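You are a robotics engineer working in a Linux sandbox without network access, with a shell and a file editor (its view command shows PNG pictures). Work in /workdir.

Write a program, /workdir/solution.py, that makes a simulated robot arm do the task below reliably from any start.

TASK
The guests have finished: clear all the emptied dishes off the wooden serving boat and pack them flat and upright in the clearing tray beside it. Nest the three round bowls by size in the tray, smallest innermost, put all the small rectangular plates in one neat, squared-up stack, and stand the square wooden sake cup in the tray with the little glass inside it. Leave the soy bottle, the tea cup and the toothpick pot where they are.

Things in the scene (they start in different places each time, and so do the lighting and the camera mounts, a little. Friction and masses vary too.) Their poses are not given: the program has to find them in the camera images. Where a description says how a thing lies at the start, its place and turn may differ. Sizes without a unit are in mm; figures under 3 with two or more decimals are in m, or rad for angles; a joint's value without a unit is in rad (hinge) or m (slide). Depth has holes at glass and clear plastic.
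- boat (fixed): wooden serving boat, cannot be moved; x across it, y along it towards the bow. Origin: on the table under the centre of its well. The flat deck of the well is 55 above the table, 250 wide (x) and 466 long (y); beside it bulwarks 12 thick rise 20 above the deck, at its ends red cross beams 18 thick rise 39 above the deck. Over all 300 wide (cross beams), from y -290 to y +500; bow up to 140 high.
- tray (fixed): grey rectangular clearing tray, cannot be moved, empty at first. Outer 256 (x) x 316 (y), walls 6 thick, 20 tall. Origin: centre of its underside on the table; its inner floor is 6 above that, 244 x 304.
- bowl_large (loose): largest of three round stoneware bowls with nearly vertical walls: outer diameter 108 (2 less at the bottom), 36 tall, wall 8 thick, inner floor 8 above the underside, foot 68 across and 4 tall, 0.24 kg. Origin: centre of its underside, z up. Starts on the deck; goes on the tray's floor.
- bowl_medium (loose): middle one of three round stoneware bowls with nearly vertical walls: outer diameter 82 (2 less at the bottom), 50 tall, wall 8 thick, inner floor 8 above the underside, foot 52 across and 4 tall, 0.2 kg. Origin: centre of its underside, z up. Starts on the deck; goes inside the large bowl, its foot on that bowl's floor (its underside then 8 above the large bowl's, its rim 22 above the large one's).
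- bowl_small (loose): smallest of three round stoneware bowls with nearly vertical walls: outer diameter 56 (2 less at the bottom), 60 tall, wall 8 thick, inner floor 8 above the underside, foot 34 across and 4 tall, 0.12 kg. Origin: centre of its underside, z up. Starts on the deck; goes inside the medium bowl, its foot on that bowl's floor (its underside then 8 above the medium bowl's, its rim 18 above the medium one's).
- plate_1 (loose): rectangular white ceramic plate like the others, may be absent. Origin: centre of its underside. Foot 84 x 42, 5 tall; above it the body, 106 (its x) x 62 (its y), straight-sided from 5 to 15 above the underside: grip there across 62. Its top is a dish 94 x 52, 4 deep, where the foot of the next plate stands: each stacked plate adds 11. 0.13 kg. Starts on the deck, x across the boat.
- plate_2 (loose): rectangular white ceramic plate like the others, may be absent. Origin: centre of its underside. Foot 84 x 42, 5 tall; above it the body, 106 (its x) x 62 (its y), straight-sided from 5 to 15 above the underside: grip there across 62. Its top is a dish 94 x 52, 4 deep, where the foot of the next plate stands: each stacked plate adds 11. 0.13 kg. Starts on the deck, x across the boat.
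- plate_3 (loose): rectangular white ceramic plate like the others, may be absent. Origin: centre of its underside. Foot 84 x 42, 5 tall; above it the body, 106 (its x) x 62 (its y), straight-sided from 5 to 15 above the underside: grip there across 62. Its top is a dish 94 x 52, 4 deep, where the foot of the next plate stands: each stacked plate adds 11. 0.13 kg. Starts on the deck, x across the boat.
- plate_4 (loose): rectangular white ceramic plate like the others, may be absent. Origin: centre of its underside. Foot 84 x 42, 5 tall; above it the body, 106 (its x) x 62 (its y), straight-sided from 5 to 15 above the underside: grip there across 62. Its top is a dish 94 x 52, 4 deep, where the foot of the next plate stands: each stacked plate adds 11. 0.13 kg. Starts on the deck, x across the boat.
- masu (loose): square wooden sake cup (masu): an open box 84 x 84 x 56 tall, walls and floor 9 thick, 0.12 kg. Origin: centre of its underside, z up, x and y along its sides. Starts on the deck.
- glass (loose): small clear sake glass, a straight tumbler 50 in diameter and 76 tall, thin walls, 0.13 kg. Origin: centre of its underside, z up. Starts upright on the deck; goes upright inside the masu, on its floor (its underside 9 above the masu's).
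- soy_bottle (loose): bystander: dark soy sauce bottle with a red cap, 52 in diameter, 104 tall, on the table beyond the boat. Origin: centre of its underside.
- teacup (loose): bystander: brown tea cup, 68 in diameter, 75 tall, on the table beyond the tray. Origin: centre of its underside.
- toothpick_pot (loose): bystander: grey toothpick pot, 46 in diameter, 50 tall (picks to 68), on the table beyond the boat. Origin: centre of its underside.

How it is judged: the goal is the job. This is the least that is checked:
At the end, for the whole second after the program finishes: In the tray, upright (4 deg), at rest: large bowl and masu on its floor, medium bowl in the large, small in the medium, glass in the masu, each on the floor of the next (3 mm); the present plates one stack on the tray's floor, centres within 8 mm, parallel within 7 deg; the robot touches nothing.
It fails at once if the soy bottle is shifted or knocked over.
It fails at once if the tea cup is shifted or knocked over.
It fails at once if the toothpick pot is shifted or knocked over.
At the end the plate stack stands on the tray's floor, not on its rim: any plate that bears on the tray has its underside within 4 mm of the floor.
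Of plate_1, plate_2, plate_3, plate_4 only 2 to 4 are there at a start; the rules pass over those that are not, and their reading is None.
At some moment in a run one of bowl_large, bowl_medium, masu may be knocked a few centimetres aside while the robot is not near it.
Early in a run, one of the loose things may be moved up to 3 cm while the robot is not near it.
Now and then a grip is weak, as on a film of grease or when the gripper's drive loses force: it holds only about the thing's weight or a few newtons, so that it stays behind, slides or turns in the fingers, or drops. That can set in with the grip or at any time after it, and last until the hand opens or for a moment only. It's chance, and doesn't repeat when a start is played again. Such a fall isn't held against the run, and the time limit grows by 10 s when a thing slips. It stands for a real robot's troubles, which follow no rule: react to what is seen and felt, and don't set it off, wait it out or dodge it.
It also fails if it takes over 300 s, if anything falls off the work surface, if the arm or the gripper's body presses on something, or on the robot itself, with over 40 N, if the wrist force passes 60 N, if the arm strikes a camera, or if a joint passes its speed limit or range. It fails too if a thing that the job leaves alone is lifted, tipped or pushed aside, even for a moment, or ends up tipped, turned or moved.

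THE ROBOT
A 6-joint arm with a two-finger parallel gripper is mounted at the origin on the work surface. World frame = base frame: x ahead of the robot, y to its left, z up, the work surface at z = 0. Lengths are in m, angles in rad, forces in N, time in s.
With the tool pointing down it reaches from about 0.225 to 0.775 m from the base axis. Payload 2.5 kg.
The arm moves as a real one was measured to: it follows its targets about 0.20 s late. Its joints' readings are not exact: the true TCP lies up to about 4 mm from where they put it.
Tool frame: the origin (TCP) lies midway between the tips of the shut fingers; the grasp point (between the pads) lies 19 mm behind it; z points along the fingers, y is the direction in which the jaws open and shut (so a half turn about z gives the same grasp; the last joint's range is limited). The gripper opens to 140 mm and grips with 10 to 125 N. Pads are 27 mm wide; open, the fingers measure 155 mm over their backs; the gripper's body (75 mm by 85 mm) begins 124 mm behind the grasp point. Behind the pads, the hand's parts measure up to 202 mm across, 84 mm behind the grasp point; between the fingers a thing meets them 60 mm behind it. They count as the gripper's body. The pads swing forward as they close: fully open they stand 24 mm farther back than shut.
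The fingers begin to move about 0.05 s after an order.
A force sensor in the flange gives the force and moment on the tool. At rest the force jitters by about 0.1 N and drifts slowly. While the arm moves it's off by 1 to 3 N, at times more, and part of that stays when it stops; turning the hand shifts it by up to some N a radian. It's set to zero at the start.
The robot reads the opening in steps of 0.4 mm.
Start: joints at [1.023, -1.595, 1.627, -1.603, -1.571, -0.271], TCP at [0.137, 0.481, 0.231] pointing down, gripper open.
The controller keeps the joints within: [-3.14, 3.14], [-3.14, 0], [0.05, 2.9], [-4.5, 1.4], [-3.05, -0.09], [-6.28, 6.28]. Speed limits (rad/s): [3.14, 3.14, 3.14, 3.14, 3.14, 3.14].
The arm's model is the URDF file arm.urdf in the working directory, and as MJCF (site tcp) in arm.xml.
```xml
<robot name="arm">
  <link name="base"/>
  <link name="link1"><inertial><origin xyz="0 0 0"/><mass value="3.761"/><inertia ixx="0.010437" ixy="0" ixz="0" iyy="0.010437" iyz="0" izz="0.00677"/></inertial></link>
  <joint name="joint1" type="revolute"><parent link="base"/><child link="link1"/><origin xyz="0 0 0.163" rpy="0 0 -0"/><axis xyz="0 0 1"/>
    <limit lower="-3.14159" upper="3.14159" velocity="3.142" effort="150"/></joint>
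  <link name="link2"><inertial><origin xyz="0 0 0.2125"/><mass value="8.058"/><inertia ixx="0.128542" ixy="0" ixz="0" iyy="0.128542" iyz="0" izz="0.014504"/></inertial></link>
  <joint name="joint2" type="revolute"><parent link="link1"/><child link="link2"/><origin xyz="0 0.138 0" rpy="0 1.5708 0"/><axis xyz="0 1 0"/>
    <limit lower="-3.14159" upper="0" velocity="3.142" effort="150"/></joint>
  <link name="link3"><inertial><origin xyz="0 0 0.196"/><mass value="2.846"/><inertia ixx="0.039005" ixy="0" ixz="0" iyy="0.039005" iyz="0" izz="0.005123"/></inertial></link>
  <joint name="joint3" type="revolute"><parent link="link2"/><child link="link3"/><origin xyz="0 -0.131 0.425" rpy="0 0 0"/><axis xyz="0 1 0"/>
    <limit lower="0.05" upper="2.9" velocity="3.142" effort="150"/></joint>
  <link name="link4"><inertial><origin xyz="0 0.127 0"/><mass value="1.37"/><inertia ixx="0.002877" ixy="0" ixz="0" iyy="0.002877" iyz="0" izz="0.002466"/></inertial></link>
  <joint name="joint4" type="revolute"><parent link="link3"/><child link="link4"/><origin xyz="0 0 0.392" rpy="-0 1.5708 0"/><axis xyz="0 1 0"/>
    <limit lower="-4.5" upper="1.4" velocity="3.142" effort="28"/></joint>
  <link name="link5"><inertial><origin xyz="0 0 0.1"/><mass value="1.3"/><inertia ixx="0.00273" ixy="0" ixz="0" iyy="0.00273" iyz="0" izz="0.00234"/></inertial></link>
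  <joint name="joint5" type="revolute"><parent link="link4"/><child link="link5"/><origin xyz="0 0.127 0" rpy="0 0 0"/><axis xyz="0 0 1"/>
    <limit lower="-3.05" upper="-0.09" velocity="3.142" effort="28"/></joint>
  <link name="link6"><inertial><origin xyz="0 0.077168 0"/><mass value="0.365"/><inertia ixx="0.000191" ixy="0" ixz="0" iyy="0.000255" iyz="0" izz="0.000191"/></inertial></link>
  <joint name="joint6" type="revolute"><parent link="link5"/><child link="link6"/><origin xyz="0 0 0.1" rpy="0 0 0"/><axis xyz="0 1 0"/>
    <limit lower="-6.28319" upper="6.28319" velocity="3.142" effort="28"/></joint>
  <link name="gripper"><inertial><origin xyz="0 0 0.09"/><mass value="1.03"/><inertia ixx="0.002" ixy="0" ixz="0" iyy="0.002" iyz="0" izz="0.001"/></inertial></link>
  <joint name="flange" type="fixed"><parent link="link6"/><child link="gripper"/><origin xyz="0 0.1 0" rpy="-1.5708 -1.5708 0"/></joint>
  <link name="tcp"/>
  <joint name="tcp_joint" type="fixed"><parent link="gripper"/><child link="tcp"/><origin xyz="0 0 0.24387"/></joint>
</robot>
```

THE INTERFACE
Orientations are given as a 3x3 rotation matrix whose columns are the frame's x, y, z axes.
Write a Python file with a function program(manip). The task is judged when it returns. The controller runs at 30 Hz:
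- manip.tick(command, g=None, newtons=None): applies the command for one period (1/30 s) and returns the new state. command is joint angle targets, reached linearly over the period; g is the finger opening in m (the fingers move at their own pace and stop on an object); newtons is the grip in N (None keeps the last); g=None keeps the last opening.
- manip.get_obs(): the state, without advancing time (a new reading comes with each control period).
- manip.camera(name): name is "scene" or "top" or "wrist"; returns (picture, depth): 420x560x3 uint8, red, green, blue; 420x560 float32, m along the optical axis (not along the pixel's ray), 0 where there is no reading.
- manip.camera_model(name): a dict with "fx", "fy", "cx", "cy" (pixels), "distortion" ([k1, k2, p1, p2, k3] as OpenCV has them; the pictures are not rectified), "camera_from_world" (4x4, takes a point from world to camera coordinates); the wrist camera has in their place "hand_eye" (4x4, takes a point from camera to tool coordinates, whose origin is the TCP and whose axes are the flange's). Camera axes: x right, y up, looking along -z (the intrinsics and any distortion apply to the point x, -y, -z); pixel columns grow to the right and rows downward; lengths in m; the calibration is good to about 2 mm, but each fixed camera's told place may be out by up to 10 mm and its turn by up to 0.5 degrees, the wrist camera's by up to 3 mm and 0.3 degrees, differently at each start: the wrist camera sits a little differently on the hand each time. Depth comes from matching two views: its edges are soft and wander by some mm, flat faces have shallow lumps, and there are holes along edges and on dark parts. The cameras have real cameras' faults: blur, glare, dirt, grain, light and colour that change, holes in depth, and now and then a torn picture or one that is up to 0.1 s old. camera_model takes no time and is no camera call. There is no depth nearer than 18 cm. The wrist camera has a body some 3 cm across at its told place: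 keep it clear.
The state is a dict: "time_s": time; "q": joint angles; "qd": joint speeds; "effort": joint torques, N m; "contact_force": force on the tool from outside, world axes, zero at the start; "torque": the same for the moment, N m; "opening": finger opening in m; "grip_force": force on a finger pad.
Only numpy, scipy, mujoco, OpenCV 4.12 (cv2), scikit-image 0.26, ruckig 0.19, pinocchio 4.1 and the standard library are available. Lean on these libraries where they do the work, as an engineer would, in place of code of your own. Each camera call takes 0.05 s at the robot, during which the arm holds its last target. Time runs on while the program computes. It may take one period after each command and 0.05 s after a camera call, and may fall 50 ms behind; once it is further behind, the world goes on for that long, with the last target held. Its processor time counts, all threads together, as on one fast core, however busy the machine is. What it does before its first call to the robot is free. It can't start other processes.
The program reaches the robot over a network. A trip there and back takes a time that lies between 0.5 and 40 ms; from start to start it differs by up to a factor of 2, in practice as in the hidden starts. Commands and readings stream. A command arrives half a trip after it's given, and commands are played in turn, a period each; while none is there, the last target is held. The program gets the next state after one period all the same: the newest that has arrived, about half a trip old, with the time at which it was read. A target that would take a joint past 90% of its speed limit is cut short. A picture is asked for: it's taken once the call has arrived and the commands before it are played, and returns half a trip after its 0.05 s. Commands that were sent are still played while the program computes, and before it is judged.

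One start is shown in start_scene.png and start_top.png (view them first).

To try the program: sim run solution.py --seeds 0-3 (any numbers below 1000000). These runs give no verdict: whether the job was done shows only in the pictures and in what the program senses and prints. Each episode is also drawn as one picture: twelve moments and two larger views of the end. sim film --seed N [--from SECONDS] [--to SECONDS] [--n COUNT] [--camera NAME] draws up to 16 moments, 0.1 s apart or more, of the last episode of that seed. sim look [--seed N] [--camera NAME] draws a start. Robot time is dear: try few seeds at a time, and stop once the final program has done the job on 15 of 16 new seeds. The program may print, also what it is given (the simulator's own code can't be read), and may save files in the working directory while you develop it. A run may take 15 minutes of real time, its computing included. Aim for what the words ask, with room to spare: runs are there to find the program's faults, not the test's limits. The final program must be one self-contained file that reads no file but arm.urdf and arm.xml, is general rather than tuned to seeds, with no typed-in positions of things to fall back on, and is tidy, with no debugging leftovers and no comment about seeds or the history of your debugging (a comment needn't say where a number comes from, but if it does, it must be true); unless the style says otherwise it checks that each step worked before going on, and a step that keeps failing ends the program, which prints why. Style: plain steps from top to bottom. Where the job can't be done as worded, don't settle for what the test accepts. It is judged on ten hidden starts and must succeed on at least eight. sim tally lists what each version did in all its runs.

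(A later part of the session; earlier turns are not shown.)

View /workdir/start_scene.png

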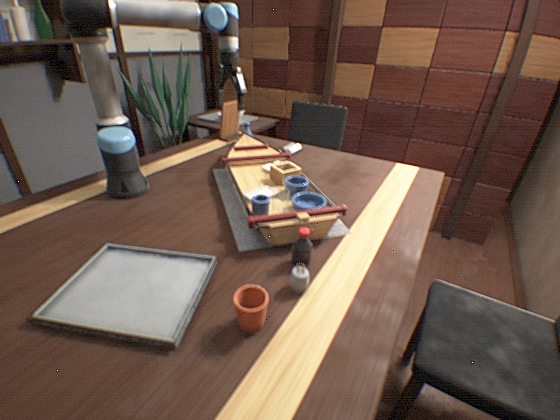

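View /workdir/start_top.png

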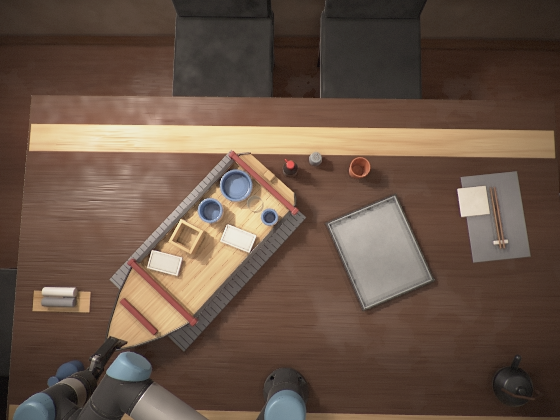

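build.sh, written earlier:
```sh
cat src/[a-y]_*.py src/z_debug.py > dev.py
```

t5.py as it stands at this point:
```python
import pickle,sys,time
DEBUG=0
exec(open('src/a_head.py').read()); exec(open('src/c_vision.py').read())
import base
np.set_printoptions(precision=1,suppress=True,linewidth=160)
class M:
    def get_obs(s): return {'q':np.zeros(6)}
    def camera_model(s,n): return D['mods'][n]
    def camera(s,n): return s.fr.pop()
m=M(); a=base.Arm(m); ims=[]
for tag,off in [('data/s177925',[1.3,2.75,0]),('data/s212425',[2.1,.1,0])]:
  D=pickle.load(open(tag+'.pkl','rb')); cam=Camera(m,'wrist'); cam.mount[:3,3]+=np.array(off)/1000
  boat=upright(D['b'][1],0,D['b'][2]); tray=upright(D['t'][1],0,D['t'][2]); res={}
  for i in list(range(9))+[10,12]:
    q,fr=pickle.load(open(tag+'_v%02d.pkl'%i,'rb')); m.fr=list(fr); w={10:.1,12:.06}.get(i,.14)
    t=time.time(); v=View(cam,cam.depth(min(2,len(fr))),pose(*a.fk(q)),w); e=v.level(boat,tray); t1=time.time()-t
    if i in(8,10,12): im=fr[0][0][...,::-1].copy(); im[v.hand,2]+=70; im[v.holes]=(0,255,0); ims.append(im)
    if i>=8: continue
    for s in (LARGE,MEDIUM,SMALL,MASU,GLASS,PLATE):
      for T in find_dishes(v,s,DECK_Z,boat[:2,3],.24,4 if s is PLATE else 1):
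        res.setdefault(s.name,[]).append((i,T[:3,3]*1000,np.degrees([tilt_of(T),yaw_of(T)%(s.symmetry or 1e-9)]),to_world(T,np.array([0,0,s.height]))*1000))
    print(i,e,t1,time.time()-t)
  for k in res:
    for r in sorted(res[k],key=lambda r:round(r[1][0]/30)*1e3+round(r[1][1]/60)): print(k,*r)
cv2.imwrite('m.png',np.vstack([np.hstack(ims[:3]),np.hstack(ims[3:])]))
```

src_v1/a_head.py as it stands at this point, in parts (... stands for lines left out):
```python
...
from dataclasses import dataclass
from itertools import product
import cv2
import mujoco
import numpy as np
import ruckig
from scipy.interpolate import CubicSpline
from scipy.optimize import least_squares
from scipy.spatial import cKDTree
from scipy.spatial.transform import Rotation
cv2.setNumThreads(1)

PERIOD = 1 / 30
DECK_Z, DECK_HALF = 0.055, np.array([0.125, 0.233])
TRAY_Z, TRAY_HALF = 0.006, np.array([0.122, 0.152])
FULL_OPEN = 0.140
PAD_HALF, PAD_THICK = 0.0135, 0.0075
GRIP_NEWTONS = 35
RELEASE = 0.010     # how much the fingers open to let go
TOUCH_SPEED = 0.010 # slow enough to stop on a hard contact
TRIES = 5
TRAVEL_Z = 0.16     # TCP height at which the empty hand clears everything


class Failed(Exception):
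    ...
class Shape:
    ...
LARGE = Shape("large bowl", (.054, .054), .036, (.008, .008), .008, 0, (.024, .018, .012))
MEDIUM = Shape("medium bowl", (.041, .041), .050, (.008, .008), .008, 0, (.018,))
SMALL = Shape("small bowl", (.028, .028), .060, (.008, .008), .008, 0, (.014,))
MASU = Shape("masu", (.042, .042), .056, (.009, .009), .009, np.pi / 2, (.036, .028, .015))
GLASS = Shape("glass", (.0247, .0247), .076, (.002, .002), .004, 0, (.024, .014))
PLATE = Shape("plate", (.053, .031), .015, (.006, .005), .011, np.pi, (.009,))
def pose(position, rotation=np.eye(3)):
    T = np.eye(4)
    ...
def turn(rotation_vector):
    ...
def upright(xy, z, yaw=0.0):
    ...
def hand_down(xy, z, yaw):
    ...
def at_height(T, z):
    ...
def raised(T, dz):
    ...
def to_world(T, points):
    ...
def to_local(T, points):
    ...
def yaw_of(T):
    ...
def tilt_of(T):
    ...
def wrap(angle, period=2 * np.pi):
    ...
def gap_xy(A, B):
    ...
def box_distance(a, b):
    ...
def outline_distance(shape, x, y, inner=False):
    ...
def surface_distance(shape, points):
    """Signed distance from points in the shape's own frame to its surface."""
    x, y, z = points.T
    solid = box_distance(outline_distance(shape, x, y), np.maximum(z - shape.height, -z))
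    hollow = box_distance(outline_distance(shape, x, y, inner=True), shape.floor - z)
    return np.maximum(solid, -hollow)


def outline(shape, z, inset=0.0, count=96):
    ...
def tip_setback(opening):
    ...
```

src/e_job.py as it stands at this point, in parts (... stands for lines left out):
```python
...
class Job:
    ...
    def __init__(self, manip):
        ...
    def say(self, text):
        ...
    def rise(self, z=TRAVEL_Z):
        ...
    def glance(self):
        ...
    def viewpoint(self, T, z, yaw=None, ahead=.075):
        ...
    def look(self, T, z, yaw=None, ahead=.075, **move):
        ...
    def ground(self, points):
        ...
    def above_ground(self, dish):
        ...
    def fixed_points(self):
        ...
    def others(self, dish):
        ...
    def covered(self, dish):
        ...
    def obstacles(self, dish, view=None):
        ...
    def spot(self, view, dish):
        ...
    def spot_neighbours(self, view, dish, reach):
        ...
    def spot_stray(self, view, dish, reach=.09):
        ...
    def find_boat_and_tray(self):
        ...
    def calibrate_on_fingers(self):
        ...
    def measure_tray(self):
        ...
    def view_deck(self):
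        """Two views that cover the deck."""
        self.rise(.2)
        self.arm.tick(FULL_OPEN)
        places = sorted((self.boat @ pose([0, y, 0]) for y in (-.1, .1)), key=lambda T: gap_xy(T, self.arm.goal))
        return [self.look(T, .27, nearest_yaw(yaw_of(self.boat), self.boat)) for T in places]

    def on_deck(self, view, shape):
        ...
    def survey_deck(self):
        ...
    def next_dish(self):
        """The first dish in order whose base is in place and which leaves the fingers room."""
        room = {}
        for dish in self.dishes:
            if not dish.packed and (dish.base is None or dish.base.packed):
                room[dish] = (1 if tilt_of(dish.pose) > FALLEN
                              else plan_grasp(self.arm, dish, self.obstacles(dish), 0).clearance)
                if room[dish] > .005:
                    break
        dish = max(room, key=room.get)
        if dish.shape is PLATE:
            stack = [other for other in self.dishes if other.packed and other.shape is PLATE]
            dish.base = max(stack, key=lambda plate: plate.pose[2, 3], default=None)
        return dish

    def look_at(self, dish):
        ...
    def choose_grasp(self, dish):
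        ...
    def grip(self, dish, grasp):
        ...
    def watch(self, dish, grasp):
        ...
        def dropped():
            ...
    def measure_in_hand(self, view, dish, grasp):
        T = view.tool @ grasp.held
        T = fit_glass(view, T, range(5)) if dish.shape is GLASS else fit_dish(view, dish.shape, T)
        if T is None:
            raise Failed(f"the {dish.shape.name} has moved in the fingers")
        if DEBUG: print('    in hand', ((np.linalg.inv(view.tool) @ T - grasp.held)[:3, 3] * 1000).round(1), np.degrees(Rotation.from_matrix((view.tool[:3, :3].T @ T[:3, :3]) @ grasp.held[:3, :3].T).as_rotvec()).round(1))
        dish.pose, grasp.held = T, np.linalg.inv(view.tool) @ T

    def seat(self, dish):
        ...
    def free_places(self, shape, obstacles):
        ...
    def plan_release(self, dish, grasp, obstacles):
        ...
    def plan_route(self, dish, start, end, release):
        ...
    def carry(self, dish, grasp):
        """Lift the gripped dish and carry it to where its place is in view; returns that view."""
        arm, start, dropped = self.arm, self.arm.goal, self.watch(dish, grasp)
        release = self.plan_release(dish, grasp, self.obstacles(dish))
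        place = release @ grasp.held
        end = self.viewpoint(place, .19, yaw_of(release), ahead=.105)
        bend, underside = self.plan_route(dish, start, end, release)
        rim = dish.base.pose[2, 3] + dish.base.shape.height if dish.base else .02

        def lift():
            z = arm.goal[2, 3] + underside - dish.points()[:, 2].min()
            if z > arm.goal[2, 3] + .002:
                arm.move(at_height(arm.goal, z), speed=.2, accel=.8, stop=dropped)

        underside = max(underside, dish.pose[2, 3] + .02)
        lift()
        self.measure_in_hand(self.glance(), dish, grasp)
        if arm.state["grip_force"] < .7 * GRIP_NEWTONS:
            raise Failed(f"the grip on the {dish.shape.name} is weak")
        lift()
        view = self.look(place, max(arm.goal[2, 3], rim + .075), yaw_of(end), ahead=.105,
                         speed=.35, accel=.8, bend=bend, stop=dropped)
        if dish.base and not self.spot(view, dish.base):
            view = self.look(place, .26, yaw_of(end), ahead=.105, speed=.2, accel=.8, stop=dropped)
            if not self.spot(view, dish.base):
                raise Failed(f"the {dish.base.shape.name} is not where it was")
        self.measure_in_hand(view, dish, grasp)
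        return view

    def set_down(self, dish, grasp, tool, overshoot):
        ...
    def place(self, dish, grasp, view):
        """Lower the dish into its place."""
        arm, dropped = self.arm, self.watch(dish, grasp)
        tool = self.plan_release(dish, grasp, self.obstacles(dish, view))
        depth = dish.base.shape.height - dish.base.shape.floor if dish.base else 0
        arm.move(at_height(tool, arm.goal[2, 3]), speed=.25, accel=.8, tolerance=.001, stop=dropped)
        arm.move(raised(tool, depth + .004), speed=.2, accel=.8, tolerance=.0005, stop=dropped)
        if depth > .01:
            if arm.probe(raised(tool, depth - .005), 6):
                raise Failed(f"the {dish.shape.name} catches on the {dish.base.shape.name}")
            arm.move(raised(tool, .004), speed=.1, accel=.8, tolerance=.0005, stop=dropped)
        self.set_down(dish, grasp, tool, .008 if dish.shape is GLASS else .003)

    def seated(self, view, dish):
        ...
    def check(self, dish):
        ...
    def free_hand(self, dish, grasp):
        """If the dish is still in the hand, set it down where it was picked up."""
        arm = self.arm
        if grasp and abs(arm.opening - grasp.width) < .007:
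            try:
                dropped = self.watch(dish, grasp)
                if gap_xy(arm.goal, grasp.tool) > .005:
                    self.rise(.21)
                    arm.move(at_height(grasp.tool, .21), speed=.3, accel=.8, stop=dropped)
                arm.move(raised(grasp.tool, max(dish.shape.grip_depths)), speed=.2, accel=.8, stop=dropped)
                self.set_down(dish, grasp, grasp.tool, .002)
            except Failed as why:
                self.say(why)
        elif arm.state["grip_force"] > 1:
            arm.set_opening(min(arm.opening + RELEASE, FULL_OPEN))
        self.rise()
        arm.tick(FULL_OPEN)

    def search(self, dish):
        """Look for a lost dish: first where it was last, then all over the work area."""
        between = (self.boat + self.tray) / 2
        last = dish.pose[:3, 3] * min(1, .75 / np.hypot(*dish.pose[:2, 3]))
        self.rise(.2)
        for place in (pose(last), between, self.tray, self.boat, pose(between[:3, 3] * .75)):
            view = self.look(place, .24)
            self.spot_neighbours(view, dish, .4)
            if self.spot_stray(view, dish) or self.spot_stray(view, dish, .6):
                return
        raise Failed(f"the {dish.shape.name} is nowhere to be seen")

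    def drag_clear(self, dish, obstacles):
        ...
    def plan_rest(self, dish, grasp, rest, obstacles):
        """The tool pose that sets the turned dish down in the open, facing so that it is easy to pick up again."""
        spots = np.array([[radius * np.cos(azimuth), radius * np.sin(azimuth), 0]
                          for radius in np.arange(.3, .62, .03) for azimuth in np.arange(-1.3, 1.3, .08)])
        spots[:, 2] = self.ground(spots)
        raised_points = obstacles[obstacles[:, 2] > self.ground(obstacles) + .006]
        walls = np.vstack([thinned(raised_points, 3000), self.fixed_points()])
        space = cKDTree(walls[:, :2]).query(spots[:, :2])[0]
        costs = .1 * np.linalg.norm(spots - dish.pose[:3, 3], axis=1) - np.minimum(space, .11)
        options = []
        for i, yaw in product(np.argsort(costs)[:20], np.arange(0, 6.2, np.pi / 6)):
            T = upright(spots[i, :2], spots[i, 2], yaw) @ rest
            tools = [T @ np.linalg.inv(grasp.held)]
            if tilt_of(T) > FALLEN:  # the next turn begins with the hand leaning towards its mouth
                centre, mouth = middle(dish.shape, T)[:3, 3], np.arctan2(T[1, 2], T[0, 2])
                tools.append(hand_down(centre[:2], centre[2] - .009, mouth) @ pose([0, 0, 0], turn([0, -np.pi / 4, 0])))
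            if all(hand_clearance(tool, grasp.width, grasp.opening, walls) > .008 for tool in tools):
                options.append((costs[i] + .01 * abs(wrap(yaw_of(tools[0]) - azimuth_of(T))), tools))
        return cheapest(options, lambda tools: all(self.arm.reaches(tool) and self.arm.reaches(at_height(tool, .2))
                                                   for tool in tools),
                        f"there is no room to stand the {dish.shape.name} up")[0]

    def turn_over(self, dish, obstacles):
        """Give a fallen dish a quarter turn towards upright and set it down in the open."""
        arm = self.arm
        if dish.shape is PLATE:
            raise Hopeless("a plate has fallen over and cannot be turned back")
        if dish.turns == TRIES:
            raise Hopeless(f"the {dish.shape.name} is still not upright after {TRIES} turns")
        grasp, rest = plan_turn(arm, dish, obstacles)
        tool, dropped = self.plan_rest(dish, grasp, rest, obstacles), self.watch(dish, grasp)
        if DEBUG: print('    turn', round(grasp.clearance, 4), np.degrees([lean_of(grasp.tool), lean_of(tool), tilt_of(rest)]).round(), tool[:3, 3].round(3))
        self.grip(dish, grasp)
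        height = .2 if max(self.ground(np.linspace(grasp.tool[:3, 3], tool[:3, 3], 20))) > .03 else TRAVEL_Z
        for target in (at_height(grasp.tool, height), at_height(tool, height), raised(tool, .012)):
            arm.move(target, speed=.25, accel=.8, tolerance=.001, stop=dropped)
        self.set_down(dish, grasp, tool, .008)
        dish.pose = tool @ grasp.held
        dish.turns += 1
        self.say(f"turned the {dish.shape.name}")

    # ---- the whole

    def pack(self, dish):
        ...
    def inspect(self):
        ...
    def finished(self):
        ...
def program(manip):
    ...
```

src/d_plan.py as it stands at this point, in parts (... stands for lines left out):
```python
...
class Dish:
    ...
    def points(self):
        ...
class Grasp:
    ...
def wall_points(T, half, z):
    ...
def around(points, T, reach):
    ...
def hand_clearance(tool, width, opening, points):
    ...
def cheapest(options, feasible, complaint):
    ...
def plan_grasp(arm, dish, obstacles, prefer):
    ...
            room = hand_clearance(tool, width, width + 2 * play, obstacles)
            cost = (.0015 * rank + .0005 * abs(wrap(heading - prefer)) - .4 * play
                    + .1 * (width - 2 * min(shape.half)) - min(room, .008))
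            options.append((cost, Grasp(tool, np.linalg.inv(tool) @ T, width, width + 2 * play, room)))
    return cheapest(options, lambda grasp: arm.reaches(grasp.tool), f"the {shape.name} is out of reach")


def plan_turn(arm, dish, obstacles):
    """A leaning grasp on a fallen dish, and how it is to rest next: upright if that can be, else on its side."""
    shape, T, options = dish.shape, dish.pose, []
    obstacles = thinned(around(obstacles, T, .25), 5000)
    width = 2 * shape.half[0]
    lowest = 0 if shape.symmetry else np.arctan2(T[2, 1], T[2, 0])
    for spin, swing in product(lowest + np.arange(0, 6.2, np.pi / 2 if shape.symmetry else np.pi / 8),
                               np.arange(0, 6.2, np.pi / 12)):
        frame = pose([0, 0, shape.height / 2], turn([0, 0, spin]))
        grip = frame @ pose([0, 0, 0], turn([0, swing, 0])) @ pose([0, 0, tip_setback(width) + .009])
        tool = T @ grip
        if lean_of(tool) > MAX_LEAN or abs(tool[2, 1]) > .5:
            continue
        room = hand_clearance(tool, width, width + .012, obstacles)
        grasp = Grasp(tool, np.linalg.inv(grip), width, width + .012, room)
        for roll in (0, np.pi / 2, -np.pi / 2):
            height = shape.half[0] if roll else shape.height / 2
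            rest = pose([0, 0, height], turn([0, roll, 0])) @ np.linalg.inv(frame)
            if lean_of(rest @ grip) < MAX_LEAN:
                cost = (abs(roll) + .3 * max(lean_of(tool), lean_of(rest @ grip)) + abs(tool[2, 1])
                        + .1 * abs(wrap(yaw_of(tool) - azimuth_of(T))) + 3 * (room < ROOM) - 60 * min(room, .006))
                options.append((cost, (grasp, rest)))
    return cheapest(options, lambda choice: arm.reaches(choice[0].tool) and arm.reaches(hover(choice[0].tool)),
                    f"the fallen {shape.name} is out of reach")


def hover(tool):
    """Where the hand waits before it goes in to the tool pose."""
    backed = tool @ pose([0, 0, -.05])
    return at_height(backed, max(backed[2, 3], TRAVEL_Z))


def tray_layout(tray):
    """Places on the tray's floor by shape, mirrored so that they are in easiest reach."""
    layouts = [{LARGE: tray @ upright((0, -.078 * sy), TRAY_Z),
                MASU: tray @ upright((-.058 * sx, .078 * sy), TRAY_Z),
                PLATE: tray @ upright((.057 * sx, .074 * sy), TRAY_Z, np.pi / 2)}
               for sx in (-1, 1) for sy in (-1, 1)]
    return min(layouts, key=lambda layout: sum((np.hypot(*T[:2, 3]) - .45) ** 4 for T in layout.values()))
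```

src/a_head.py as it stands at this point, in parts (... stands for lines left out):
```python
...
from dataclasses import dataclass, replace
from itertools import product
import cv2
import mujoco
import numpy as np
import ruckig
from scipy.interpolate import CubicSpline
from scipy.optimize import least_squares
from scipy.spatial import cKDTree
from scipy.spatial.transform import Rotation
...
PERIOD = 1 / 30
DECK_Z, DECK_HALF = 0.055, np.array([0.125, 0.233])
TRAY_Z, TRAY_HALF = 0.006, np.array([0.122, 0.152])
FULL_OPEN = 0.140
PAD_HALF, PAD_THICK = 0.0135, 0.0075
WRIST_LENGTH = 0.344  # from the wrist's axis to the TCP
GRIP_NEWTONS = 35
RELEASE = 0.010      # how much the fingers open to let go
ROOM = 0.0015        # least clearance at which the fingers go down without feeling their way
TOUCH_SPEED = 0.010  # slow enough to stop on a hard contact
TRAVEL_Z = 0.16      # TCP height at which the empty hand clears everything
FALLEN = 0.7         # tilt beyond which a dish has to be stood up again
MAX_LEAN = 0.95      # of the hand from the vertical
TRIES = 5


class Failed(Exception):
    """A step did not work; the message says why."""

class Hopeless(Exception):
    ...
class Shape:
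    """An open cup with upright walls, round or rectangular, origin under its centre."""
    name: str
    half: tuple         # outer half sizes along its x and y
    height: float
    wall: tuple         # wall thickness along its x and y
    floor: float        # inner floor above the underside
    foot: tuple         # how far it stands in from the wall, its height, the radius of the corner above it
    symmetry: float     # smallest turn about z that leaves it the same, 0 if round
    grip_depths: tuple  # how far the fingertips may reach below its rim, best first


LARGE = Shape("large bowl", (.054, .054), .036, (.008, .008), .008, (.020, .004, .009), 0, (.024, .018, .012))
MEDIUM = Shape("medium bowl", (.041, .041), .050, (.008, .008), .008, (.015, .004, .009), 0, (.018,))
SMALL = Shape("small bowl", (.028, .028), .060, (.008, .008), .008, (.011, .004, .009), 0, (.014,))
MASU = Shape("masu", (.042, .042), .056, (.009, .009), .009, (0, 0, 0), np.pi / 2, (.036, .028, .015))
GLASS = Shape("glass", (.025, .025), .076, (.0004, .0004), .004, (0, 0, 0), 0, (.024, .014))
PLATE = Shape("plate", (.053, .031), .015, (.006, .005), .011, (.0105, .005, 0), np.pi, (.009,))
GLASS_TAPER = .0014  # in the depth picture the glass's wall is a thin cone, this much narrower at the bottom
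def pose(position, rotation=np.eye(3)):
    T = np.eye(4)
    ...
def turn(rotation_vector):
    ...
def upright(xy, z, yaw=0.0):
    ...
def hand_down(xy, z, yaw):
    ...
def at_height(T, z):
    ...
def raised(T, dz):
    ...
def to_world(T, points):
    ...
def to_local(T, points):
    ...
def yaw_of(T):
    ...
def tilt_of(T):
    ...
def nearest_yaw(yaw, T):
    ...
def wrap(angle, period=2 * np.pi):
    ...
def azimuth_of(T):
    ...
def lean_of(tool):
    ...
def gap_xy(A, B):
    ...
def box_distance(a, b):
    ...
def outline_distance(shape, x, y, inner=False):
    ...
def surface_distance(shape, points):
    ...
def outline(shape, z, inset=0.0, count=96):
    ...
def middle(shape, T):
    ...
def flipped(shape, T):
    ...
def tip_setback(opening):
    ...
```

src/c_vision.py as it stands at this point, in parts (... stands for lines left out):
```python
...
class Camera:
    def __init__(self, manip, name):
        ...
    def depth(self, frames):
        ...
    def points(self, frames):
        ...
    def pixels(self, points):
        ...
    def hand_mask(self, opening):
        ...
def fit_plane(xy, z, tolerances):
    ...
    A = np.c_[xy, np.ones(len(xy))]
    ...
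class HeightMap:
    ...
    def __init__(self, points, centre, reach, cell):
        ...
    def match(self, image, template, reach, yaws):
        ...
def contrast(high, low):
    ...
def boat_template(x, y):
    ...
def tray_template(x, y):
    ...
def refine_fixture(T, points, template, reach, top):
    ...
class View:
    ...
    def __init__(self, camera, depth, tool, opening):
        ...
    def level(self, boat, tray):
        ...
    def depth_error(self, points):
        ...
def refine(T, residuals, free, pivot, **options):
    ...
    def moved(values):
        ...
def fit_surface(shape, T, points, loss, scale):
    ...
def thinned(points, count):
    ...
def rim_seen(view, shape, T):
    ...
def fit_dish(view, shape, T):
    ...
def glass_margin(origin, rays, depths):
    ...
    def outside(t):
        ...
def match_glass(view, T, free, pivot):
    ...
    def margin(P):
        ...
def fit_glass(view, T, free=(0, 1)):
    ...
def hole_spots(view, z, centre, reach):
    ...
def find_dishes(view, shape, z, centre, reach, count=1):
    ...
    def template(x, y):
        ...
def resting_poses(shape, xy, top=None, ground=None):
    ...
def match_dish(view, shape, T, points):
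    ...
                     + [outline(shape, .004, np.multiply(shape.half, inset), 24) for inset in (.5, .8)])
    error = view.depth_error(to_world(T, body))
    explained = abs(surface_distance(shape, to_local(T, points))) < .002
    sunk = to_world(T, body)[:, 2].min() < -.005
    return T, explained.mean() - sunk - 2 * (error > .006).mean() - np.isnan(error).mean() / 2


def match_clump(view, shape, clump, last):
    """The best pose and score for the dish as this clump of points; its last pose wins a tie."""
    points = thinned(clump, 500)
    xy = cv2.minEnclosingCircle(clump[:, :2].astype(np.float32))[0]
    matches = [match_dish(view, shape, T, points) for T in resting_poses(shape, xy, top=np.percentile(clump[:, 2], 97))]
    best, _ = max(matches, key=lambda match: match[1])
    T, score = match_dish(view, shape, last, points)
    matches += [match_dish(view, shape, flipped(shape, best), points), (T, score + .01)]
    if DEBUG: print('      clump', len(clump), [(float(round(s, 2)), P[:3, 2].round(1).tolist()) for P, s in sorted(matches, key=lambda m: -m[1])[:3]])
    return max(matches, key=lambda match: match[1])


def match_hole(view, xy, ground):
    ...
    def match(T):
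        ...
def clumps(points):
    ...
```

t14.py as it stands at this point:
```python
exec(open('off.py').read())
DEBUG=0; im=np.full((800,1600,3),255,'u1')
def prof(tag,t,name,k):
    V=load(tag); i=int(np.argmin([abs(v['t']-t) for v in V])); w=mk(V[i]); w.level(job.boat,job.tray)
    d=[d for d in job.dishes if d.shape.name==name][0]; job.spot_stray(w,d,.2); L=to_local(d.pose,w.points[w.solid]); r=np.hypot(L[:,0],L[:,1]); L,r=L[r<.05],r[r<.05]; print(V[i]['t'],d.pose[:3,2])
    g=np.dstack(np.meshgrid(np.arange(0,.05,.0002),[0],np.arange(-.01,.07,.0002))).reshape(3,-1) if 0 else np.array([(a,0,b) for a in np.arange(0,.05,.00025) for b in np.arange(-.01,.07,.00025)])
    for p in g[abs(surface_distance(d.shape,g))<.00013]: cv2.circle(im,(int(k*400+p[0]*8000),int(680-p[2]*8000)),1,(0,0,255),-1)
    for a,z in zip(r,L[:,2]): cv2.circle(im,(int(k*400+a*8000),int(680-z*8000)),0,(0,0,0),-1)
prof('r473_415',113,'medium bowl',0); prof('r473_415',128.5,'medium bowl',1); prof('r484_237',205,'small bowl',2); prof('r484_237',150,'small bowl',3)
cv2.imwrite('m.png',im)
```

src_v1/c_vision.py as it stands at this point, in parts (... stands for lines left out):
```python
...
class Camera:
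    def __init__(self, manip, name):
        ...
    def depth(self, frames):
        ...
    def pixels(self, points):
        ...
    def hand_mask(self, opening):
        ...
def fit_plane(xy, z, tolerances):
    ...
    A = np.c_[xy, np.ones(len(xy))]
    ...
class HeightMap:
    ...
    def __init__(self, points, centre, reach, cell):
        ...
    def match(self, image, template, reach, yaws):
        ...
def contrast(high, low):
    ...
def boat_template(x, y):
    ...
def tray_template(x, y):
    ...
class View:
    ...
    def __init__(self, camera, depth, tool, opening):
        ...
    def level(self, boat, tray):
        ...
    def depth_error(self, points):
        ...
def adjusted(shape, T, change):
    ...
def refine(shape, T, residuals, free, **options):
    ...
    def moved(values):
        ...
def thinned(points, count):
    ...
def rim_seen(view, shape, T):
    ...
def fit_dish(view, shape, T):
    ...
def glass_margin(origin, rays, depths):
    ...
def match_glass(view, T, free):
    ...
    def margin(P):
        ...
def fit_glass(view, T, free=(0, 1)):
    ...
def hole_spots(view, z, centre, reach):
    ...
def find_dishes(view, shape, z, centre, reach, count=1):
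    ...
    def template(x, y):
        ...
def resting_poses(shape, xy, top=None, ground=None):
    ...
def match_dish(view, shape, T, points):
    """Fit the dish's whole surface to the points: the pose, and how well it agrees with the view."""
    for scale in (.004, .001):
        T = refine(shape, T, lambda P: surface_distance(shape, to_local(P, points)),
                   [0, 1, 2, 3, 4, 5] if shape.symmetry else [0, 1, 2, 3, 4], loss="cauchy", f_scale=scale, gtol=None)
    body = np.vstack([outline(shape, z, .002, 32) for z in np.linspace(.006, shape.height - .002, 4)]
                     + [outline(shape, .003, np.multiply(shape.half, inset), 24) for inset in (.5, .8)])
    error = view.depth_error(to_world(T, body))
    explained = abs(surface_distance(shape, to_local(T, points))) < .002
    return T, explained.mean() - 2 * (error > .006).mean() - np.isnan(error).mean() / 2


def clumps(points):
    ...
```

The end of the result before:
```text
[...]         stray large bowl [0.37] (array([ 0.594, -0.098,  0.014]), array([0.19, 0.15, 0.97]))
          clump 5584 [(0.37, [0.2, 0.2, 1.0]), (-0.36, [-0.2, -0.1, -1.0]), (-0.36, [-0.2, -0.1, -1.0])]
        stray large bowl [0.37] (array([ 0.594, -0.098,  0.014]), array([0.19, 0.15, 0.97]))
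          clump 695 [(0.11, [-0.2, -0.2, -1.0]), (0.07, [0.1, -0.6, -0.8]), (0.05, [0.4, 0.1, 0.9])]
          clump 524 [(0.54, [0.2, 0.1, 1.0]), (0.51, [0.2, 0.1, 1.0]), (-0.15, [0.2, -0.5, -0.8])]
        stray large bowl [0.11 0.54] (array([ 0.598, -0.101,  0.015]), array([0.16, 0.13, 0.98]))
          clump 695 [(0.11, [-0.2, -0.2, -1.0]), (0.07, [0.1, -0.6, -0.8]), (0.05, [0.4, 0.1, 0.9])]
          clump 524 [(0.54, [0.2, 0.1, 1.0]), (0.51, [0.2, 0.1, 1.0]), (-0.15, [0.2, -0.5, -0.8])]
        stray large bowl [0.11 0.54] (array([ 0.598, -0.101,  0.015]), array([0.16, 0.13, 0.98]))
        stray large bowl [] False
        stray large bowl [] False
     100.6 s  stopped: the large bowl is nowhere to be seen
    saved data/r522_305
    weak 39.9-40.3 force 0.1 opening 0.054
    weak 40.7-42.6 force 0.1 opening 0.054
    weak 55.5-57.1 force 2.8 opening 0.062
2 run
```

```bash
cd /workdir; python3 - <<'E'
import numpy as np
np.set_printoptions(precision=3,suppress=True,linewidth=160)
for t in ('r452_313','r522_305'):
    L=np.load(f'data/{t}_log.npy'); F=np.linalg.norm(L[:,6:9],axis=1); i=F.argmax(); print(L[i-(22 if t[1]=='4' else 4):i+4,:9])
E
```

```text
[[186.1     0.388  -0.303   0.014   0.059  46.314 -12.266  16.569  41.945]
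 [186.133   0.388  -0.303   0.014   0.059  46.377 -12.805  16.457  42.868]
 [186.167   0.388  -0.303   0.014   0.059  46.426 -12.87   16.785  43.142]
 [186.2     0.388  -0.303   0.014   0.059  46.462 -12.66   17.067  43.31 ]
 [186.233   0.388  -0.303   0.014   0.059  46.487 -13.048  17.156  43.735]
 [186.267   0.388  -0.303   0.014   0.059  46.491 -13.137  17.138  43.304]
 [186.3     0.388  -0.303   0.014   0.059  46.514 -13.139  17.216  44.077]
 [186.333   0.388  -0.303   0.014   0.059  46.527 -13.017  17.437  44.154]
 [186.367   0.388  -0.303   0.014   0.059  46.536 -13.162  17.25   44.229]
 [186.4     0.388  -0.303   0.014   0.059  46.539 -13.114  17.388  44.083]
 [186.433   0.388  -0.303   0.014   0.059  46.543 -13.142  17.448  44.068]
 [186.467   0.388  -0.303   0.014   0.059  46.545 -13.237  17.429  43.967]
 [186.5     0.388  -0.303   0.014   0.059  46.547 -13.188  17.383  44.088]
 [186.533   0.388  -0.303   0.014   0.059  46.548 -13.337  17.498  44.08 ]
 [186.567   0.388  -0.303   0.014   0.059  46.549 -12.936  17.082  44.008]
 [186.6     0.388  -0.303   0.014   0.059  46.55  -13.187  17.336  43.926]
 [186.633   0.388  -0.303   0.014   0.059  46.551 -13.212  17.098  44.172]
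 [186.667   0.388  -0.303   0.014   0.059  46.582 -13.336  17.54   44.282]
 [186.7     0.388  -0.303   0.014   0.059  46.745 -13.611  17.903  45.687]
 [186.733   0.388  -0.303   0.014   0.059  46.79  -12.69   17.122  40.636]
 [186.767   0.388  -0.303   0.014   0.059  48.102 -14.478  18.617  50.368]
 [186.8     0.388  -0.303   0.014   0.059  48.645 -15.917  19.967  55.29 ]
 [186.833   0.388  -0.303   0.014   0.059  47.407 -14.611  18.326  56.288]
 [186.867   0.388  -0.303   0.014   0.059  47.083 -14.841  18.657  51.798]
 [186.9     0.388  -0.303   0.014   0.059  46.12  -12.077  15.508  40.316]
 [186.933   0.388  -0.303   0.014   0.059  45.452 -10.44   13.147  32.283]]
[[ 57.05    0.685   0.123   0.074   0.062   3.451   0.389   3.649   8.352]
 [ 57.083   0.685   0.123   0.074   0.062   3.451   0.386   3.429   8.103]
 [ 57.117   0.685   0.123   0.074   0.062   3.451   0.568   3.368   8.368]
 [ 57.15    0.685   0.123   0.074   0.056   5.949  -0.127   3.13   10.528]
 [ 57.183   0.684   0.123   0.074   0.049  29.542 -24.466  17.482  29.141]
 [ 57.217   0.683   0.124   0.073   0.044  33.21  -25.108  20.447  25.1  ]
 [ 57.25    0.683   0.124   0.074   0.044  33.319 -23.513  18.005  23.648]
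 [ 57.283   0.683   0.125   0.074   0.043  33.355 -23.823  17.646  23.359]]
```

```bash
cd /workdir; python3 - <<'E'
exec(open('ed.py').read())
f='src/e_job.py'; h='src/a_head.py'
sub(h,"GRIP_NEWTONS = 35\n","GRIP_NEWTONS = 20     # gentle, so that a dish that meets something slides before the force grows large\n")
between('src/b_arm.py',"    def probe",None,'''    def probe(self, target, newtons=4, speed=TOUCH_SPEED, stop=lambda: False):
        """Move to target, but stop where the tool meets that much force. True if it did."""
        self.wait(2 * PERIOD)
        rest = np.array(self.state["contact_force"])
        heading = target[:3, 3] - self.goal[:3, 3]
        heading /= np.linalg.norm(heading) + 1e-9
        if self.move(target, speed, accel=.8, tolerance=.0004,
                     stop=lambda: stop() or (rest - self.state["contact_force"]) @ heading > newtons):
            return False
        self.command = np.array(self.state["q"], float)
        self.wait(.2)
        return True

    def lower(self, target, speed, stop):
        """Go down to just short of an expected contact; if it comes early, back off from it."""
        if self.probe(target, 9, speed, stop):
            self.move(raised(self.goal, .005), speed=.1)


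''')
sub(f,"arm.move(raised(tool, depth + .004), speed=.2, accel=.8, tolerance=.0005, stop=dropped)","arm.lower(raised(tool, depth + .004), .2, dropped)",
"arm.move(raised(tool, .004), speed=.1, accel=.8, tolerance=.0005, stop=dropped)","arm.lower(raised(tool, .004), .1, dropped)",
"arm.move(raised(grasp.tool, max(dish.shape.grip_depths)), speed=.2, accel=.8, stop=dropped)","arm.lower(raised(grasp.tool, max(dish.shape.grip_depths)), .2, dropped)",
'''        for target in (at_height(grasp.tool, height), at_height(tool, height), raised(tool, .012)):
            arm.move(target, speed=.25, accel=.8, tolerance=.001, stop=dropped)
''','''        for target in (grasp.tool, tool):
            arm.move(at_height(target, height), speed=.25, accel=.8, stop=dropped)
        arm.lower(raised(tool, .012), .2, dropped)
''',
"< .7 * GRIP_NEWTONS","< .8 * GRIP_NEWTONS",
'''        T = view.tool @ grasp.held
        T = fit_glass(view, T, range(5)) if dish.shape is GLASS else fit_dish(view, dish.shape, T)
''','''        dish.pose = view.tool @ grasp.held
        T = fit_glass(view, dish.pose, range(5)) if dish.shape is GLASS else fit_dish(view, dish.shape, dish.pose)
''',
"if grasp and abs(arm.opening - grasp.width) < .007:",'if grasp and abs(arm.opening - grasp.width) < .007 and arm.state["grip_force"] > 0:',
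'''        if dish.shape is PLATE:
            raise Hopeless("a plate has fallen over and cannot be turned back")
''','',
"            if tilt_of(T) > FALLEN:  # the next","            if tilt_of(T) > FALLEN and dish.shape is not PLATE:  # the next",
'''        self.say(f"turned the {dish.shape.name}")
''','''        self.say(f"turned the {dish.shape.name}")
        if dish.shape is PLATE:
            self.search(dish)
''',
"def search(self, dish):\n        \"\"\"Look for a lost dish: first where it was last, then all over the work area.\"\"\"\n","def search(self, dish):\n        \"\"\"Look for a lost dish: first where it was last, then all over the work area.\"\"\"\n",
"        self.rise(.2)\n        for place in (pose(last)","        self.rise(.2)\n        self.arm.tick(FULL_OPEN)\n        for place in (pose(last)",
"            arm.set_opening(min(arm.opening + RELEASE, FULL_OPEN))\n        self.rise()\n        arm.tick(FULL_OPEN)\n","            arm.set_opening(min(arm.opening + RELEASE, FULL_OPEN))\n",
)
between('src/d_plan.py',"def plan_turn","def hover",'''def plan_turn(arm, dish, obstacles):
    """A leaning grasp on a fallen dish, and how it is to rest next: upright if that can be, else on its side.

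    A plate does not stay on its side: it is let go so far over that it topples the right way up.
    """
    shape, T, options = dish.shape, dish.pose, []
    obstacles = thinned(around(obstacles, T, .25), 4000)
    if shape.symmetry:
        spins = np.arange(4) * np.pi / 2
    else:
        spins = np.arctan2(T[2, 1], T[2, 0]) + np.arange(16) * np.pi / 8
    side, reaches = (1.3, (.009, -.001, -.011)) if shape is PLATE else (np.pi / 2, (.009,))
    body = Dish(shape, np.eye(4)).points()
    for (step, spin), swing, past_middle in product(enumerate(spins), np.arange(0, 6.2, np.pi / 24), reaches):
        width = 2 * shape.half[1 - step % 2]
        frame = pose([0, 0, shape.height / 2], turn([0, 0, spin]))
        grip = frame @ pose([0, 0, 0], turn([0, swing, 0])) @ pose([0, 0, tip_setback(width) + past_middle])
        tool = T @ grip
        if lean_of(tool) > MAX_LEAN or abs(tool[2, 1]) > .5:
            continue
        room = hand_clearance(tool, width, width + .012, obstacles)
        grasp = Grasp(tool, np.linalg.inv(grip), width, width + .012, room)
        pad_corners = np.array([[x, 0, -tip_setback(width)] for x in (-PAD_HALF, PAD_HALF)])
        for roll in (0, side, -side):
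            rest = pose([0, 0, 0], turn([0, roll, 0])) @ np.linalg.inv(frame)
            rest = raised(rest, -to_world(rest, body)[:, 2].min())
            if lean_of(rest @ grip) < MAX_LEAN and to_world(rest @ grip, pad_corners)[:, 2].min() > .002:
                cost = (abs(roll) + .3 * max(lean_of(tool), lean_of(rest @ grip)) + abs(tool[2, 1]) - 5 * past_middle
                        + .1 * abs(wrap(yaw_of(tool) - azimuth_of(T))) + 3 * (room < ROOM) - 60 * min(room, .006))
                options.append((cost, (grasp, rest)))
    return cheapest(options, lambda choice: arm.reaches(choice[0].tool) and arm.reaches(hover(choice[0].tool)),
                    f"the fallen {shape.name} is out of reach")


''')
sub(h,"MAX_LEAN = 0.95 ","MAX_LEAN = 1.0  ")
sub('src/c_vision.py','''    matches += [match_dish(view, shape, flipped(shape, best), points), (T, score + .01)]
''','''    retries = [flipped(shape, best), best @ pose([0, 0, .008]), best @ pose([0, 0, -.008])]
    matches += [match_dish(view, shape, start, points) for start in retries] + [(T, score + .01)]
''')
E
sh build.sh; cat > t15.py <<'E'
exec(open('off.py').read())
np.set_printoptions(precision=3)
def go(tag,t,name,plan=False):
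    V=load(tag); i=int(np.argmin([abs(v['t']-t) for v in V])); w=mk(V[i]); w.level(job.boat,job.tray)
    d=[d for d in job.dishes if d.shape.name==name and not d.packed][0]; t0=time.time(); job.spot_stray(w,d,.2); print(V[i]['t'],time.time()-t0)
    if plan:
        ob=job.obstacles(d,w); t0=time.time(); g,rest=plan_turn(job.arm,d,ob); tool=job.plan_rest(d,g,rest,ob); print(g.clearance,g.width,np.degrees([lean_of(g.tool),lean_of(tool),tilt_of(rest)]),tool[:3,3],time.time()-t0)
    return w
ims=[show(go('r522_305',t,'large bowl')) for t in (89,92,95)]
ims+=[show(go('r484_237',179,'plate',1)),show(go('r460_243',148,'plate',1))]
cv2.imwrite('m.png',np.vstack([np.hstack(ims[:3]),np.hstack(ims[3:]+[ims[0]*0])]))
E
OMP_NUM_THREADS=1 python3 t15.py
```

View /workdir/m.png

```text
      clump 5505 [(0.53, [0.2, 0.1, 1.0]), (0.53, [0.2, 0.1, 1.0]), (0.16, [0.2, 0.1, 1.0])]
    stray large bowl [0.53] (array([ 0.592, -0.098,  0.007]), array([0.17, 0.11, 0.98]))
89.8833 0.6406211853027344
      clump 5618 [(0.43, [0.2, 0.1, 1.0]), (0.43, [0.2, 0.1, 1.0]), (0.28, [0.2, 0.1, 1.0])]
    stray large bowl [0.43] (array([ 0.592, -0.098,  0.007]), array([0.16, 0.11, 0.98]))
92.425 0.6502127647399902
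      clump 5572 [(0.83, [0.2, 0.1, 1.0]), (0.83, [0.2, 0.1, 1.0]), (0.39, [0.2, 0.2, 1.0])]
    stray large bowl [0.83] (array([ 0.594, -0.099,  0.007]), array([0.16, 0.11, 0.98]))
94.675 0.4488809108734131
      clump 6658 [(1.01, [0.1, 0.2, -1.0]), (1.0, [0.1, 0.2, -1.0]), (0.31, [0.2, 0.2, -1.0])]
    stray plate [1.01] (array([ 0.435, -0.366,  0.031]), array([ 0.06,  0.17, -0.98]))
178.7667 0.713515043258667
-2.0563137492547214e-05 0.062 [44.271 53.015 74.485] [ 0.331 -0.493  0.058] 0.5122921466827393
      clump 1661 [(0.96, [0.3, -0.9, 0.4]), (0.29, [0.4, -0.9, -0.1]), (0.29, [0.4, -0.9, -0.1])]
    stray plate [0.96] (array([ 0.484, -0.298,  0.043]), array([ 0.29, -0.89,  0.36]))
148.1583 0.9354972839355469
0.007994586834400864 0.106 [46.966 22.5    0.   ] [ 0.33  -0.355 -0.003] 0.41786956787109375
```

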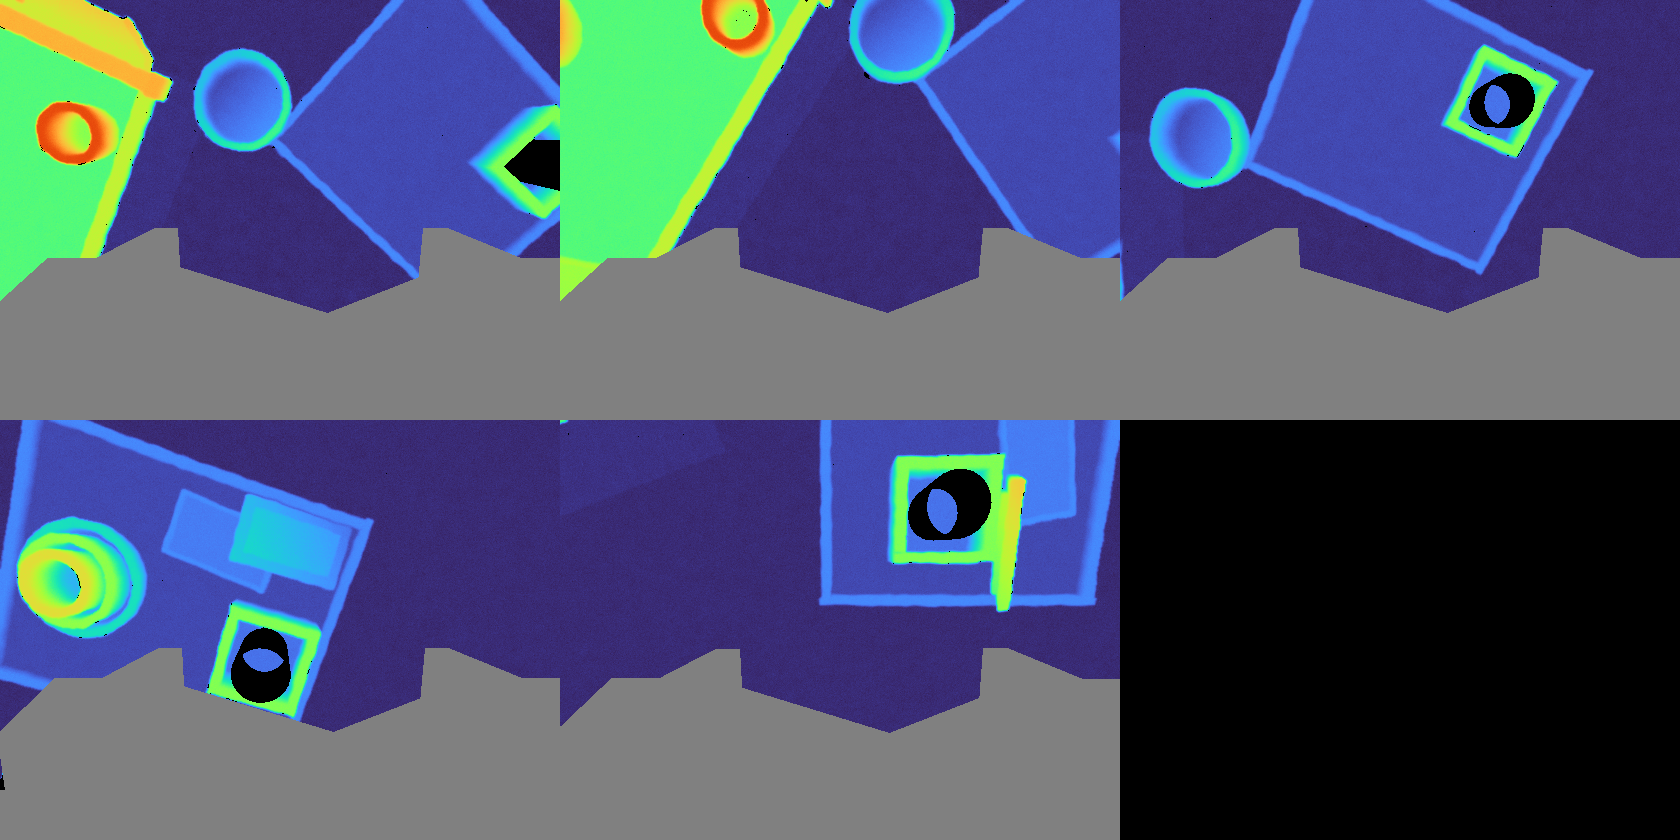

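```bash
cd /workdir; cat > t16.py <<'E'
exec(open('t14.py').read().split("prof('r473")[0].replace("job.spot_stray(w,d,.2)","job.spot(w,d)").replace("r<.05],r[r<.05","r<.06],r[r<.06").replace("0,.05,.00025","0,.06,.00025").replace("k*400","k*520"))
V=load('r452_313')
for k,n in enumerate(('large bowl','medium bowl','small bowl')):
    best=min(V[3:],key=lambda v:[np.linalg.norm((v['tool']@v['mount'])[:2,3]-d[1][:2,3])+d[2]+10*abs(d[1][2,3]-.055) for d in v['dishes'] if d[0]==n][0]); prof('r452_313',best['t'],n,k)
cv2.imwrite('m.png',im)
E
OMP_NUM_THREADS=1 python3 t16.py
```

View /workdir/m.png

```text
94.7083 [-0. -0.  1.]
119.75 [ 0. -0.  1.]
159.5417 [ 0. -0.  1.]
```

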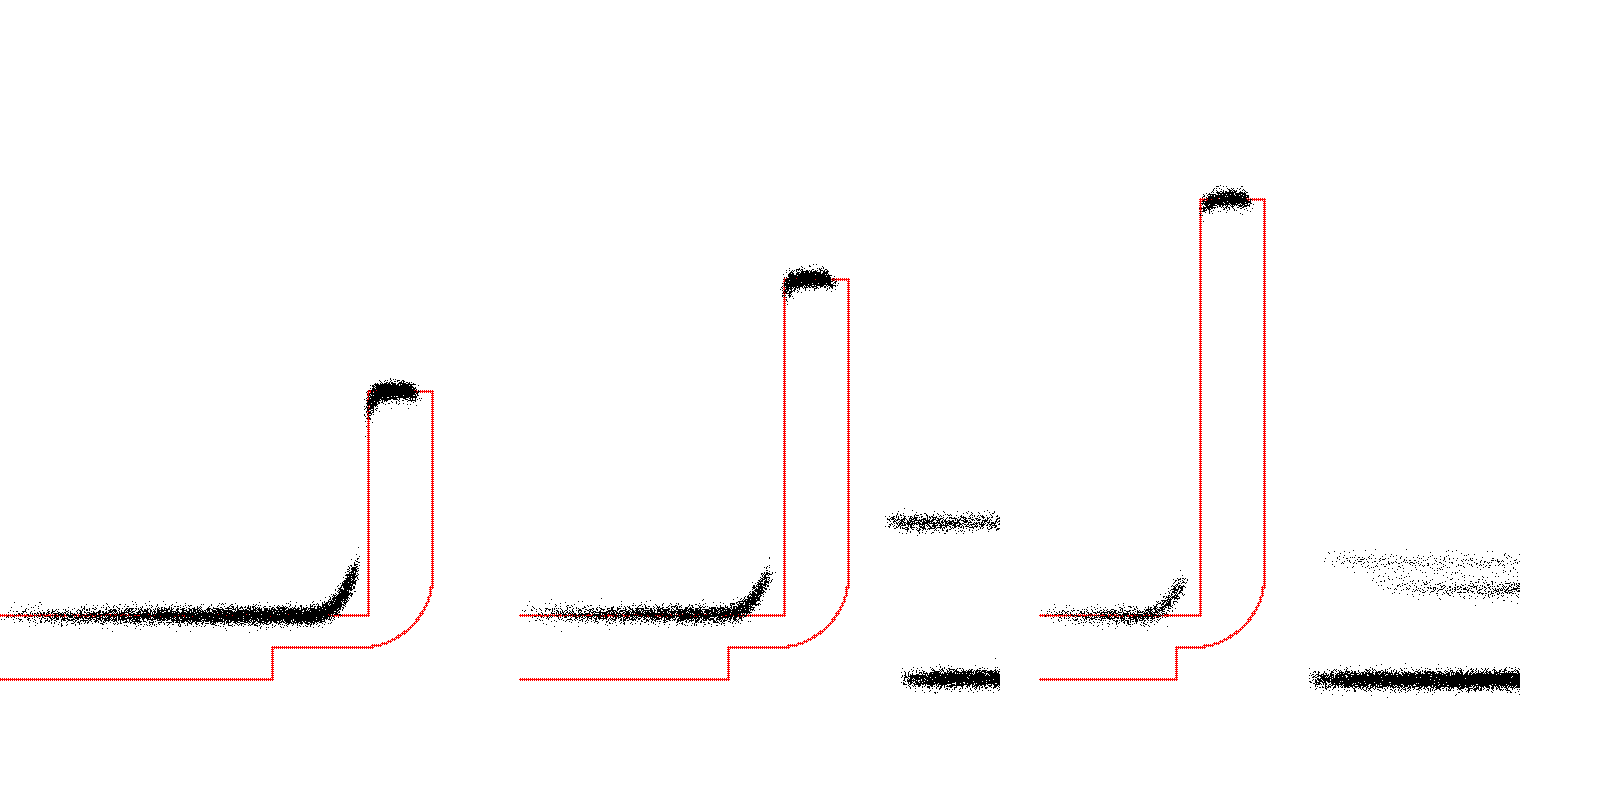

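```bash
cd /workdir; python3 - <<'E'
exec(open('ed.py').read())
sub('src/a_head.py',"hollow = box_distance(outline_distance(shape, x, y, inner=True), shape.floor - z)","hollow = box_distance(outline_distance(shape, x, y, inner=True) + corner, shape.floor + corner - z) - corner","the radius of the corner above it","the radius of the corners above it")
between('src/c_vision.py',"    body = np.vstack([outline(shape, z, .002","def match_clump",'''    body = to_world(T, np.vstack([outline(shape, z, .004, 32) for z in np.linspace(.011, shape.height - .003, 4)]
                                 + [outline(shape, .005, np.multiply(shape.half, inset), 24) for inset in (.5, .8)]))
    error = view.depth_error(body)
    explained = abs(surface_distance(shape, to_local(T, points))) < .002
    absent, unseen, sunk = error > .008, np.isnan(error), body[:, 2].min() < -.003
    if DEBUG == 2: print(explained.mean(), absent.mean(), unseen.mean())
    return T, explained.mean() - 2 * absent.mean() - unseen.mean() / 2 - sunk


''')
E
sh build.sh; OMP_NUM_THREADS=1 python3 t15.py; (sed 's/^np.set.*/DEBUG=2/' t15.py | sed '/^ims/d;/^cv2/d'; echo "go('r522_305',89,'large bowl')") > t17.py; python3 t17.py
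```

```text
      clump 5505 [(1.0, [0.2, 0.1, 1.0]), (0.53, [0.0, 0.2, 1.0]), (0.44, [0.3, 0.1, 0.9])]
    stray large bowl [1.] (array([ 0.594, -0.098,  0.007]), array([0.17, 0.11, 0.98]))
89.8833 0.7080283164978027
      clump 5618 [(0.9, [0.2, 0.1, 1.0]), (0.9, [0.2, 0.1, 1.0]), (0.44, [0.2, 0.1, 1.0])]
    stray large bowl [0.9] (array([ 0.595, -0.098,  0.006]), array([0.16, 0.11, 0.98]))
92.425 0.6394107341766357
      clump 5572 [(0.99, [0.2, 0.1, 1.0]), (0.49, [0.3, 0.2, 0.9]), (0.48, [0.2, 0.1, 1.0])]
    stray large bowl [0.99] (array([ 0.594, -0.099,  0.007]), array([0.16, 0.11, 0.98]))
94.675 0.6265697479248047
      clump 6658 [(1.01, [0.1, 0.2, -1.0]), (1.0, [0.1, 0.2, -1.0]), (0.86, [-0.1, -0.2, 1.0])]
    stray plate [1.01] (array([ 0.435, -0.366,  0.031]), array([ 0.06,  0.17, -0.98]))
178.7667 0.9255881309509277
-2.0563137492547214e-05 0.062 [44.271 53.015 74.485] [ 0.331 -0.493  0.058] 0.456223726272583
      clump 1661 [(1.01, [0.3, -0.9, 0.4]), (0.3, [0.4, -0.9, -0.1]), (0.3, [0.4, -0.9, -0.1])]
    stray plate [1.01] (array([ 0.484, -0.298,  0.043]), array([ 0.29, -0.89,  0.36]))
148.1583 0.8560218811035156
0.007994586834400864 0.106 [46.966 22.5    0.   ] [ 0.33  -0.355 -0.003] 0.3810906410217285
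0.6710239651416122 0.11363636363636363 0.0
0.2701525054466231 0.75 0.0
0.5555555555555556 0.022727272727272728 0.0
0.7559912854030502 0.0 0.0
0.7559912854030502 0.0 0.0
0.7559912854030502 0.0 0.0
0.7559912854030502 0.0 0.0
0.7559912854030502 0.0 0.0
0.7559912854030502 0.0 0.0
0.7559912854030502 0.0 0.0
0.7952069716775599 0.3068181818181818 0.0
0.27233115468409586 0.75 0.0
1.0 0.0 0.0
0.6557734204793029 0.0625 0.0
      clump 5505 [(1.0, [0.2, 0.1, 1.0]), (0.53, [0.0, 0.2, 1.0]), (0.44, [0.3, 0.1, 0.9])]
    stray large bowl [1.] (array([ 0.6, -0.1,  0. ]), array([0.2, 0.1, 1. ]))
89.8833 0.692542552947998
```

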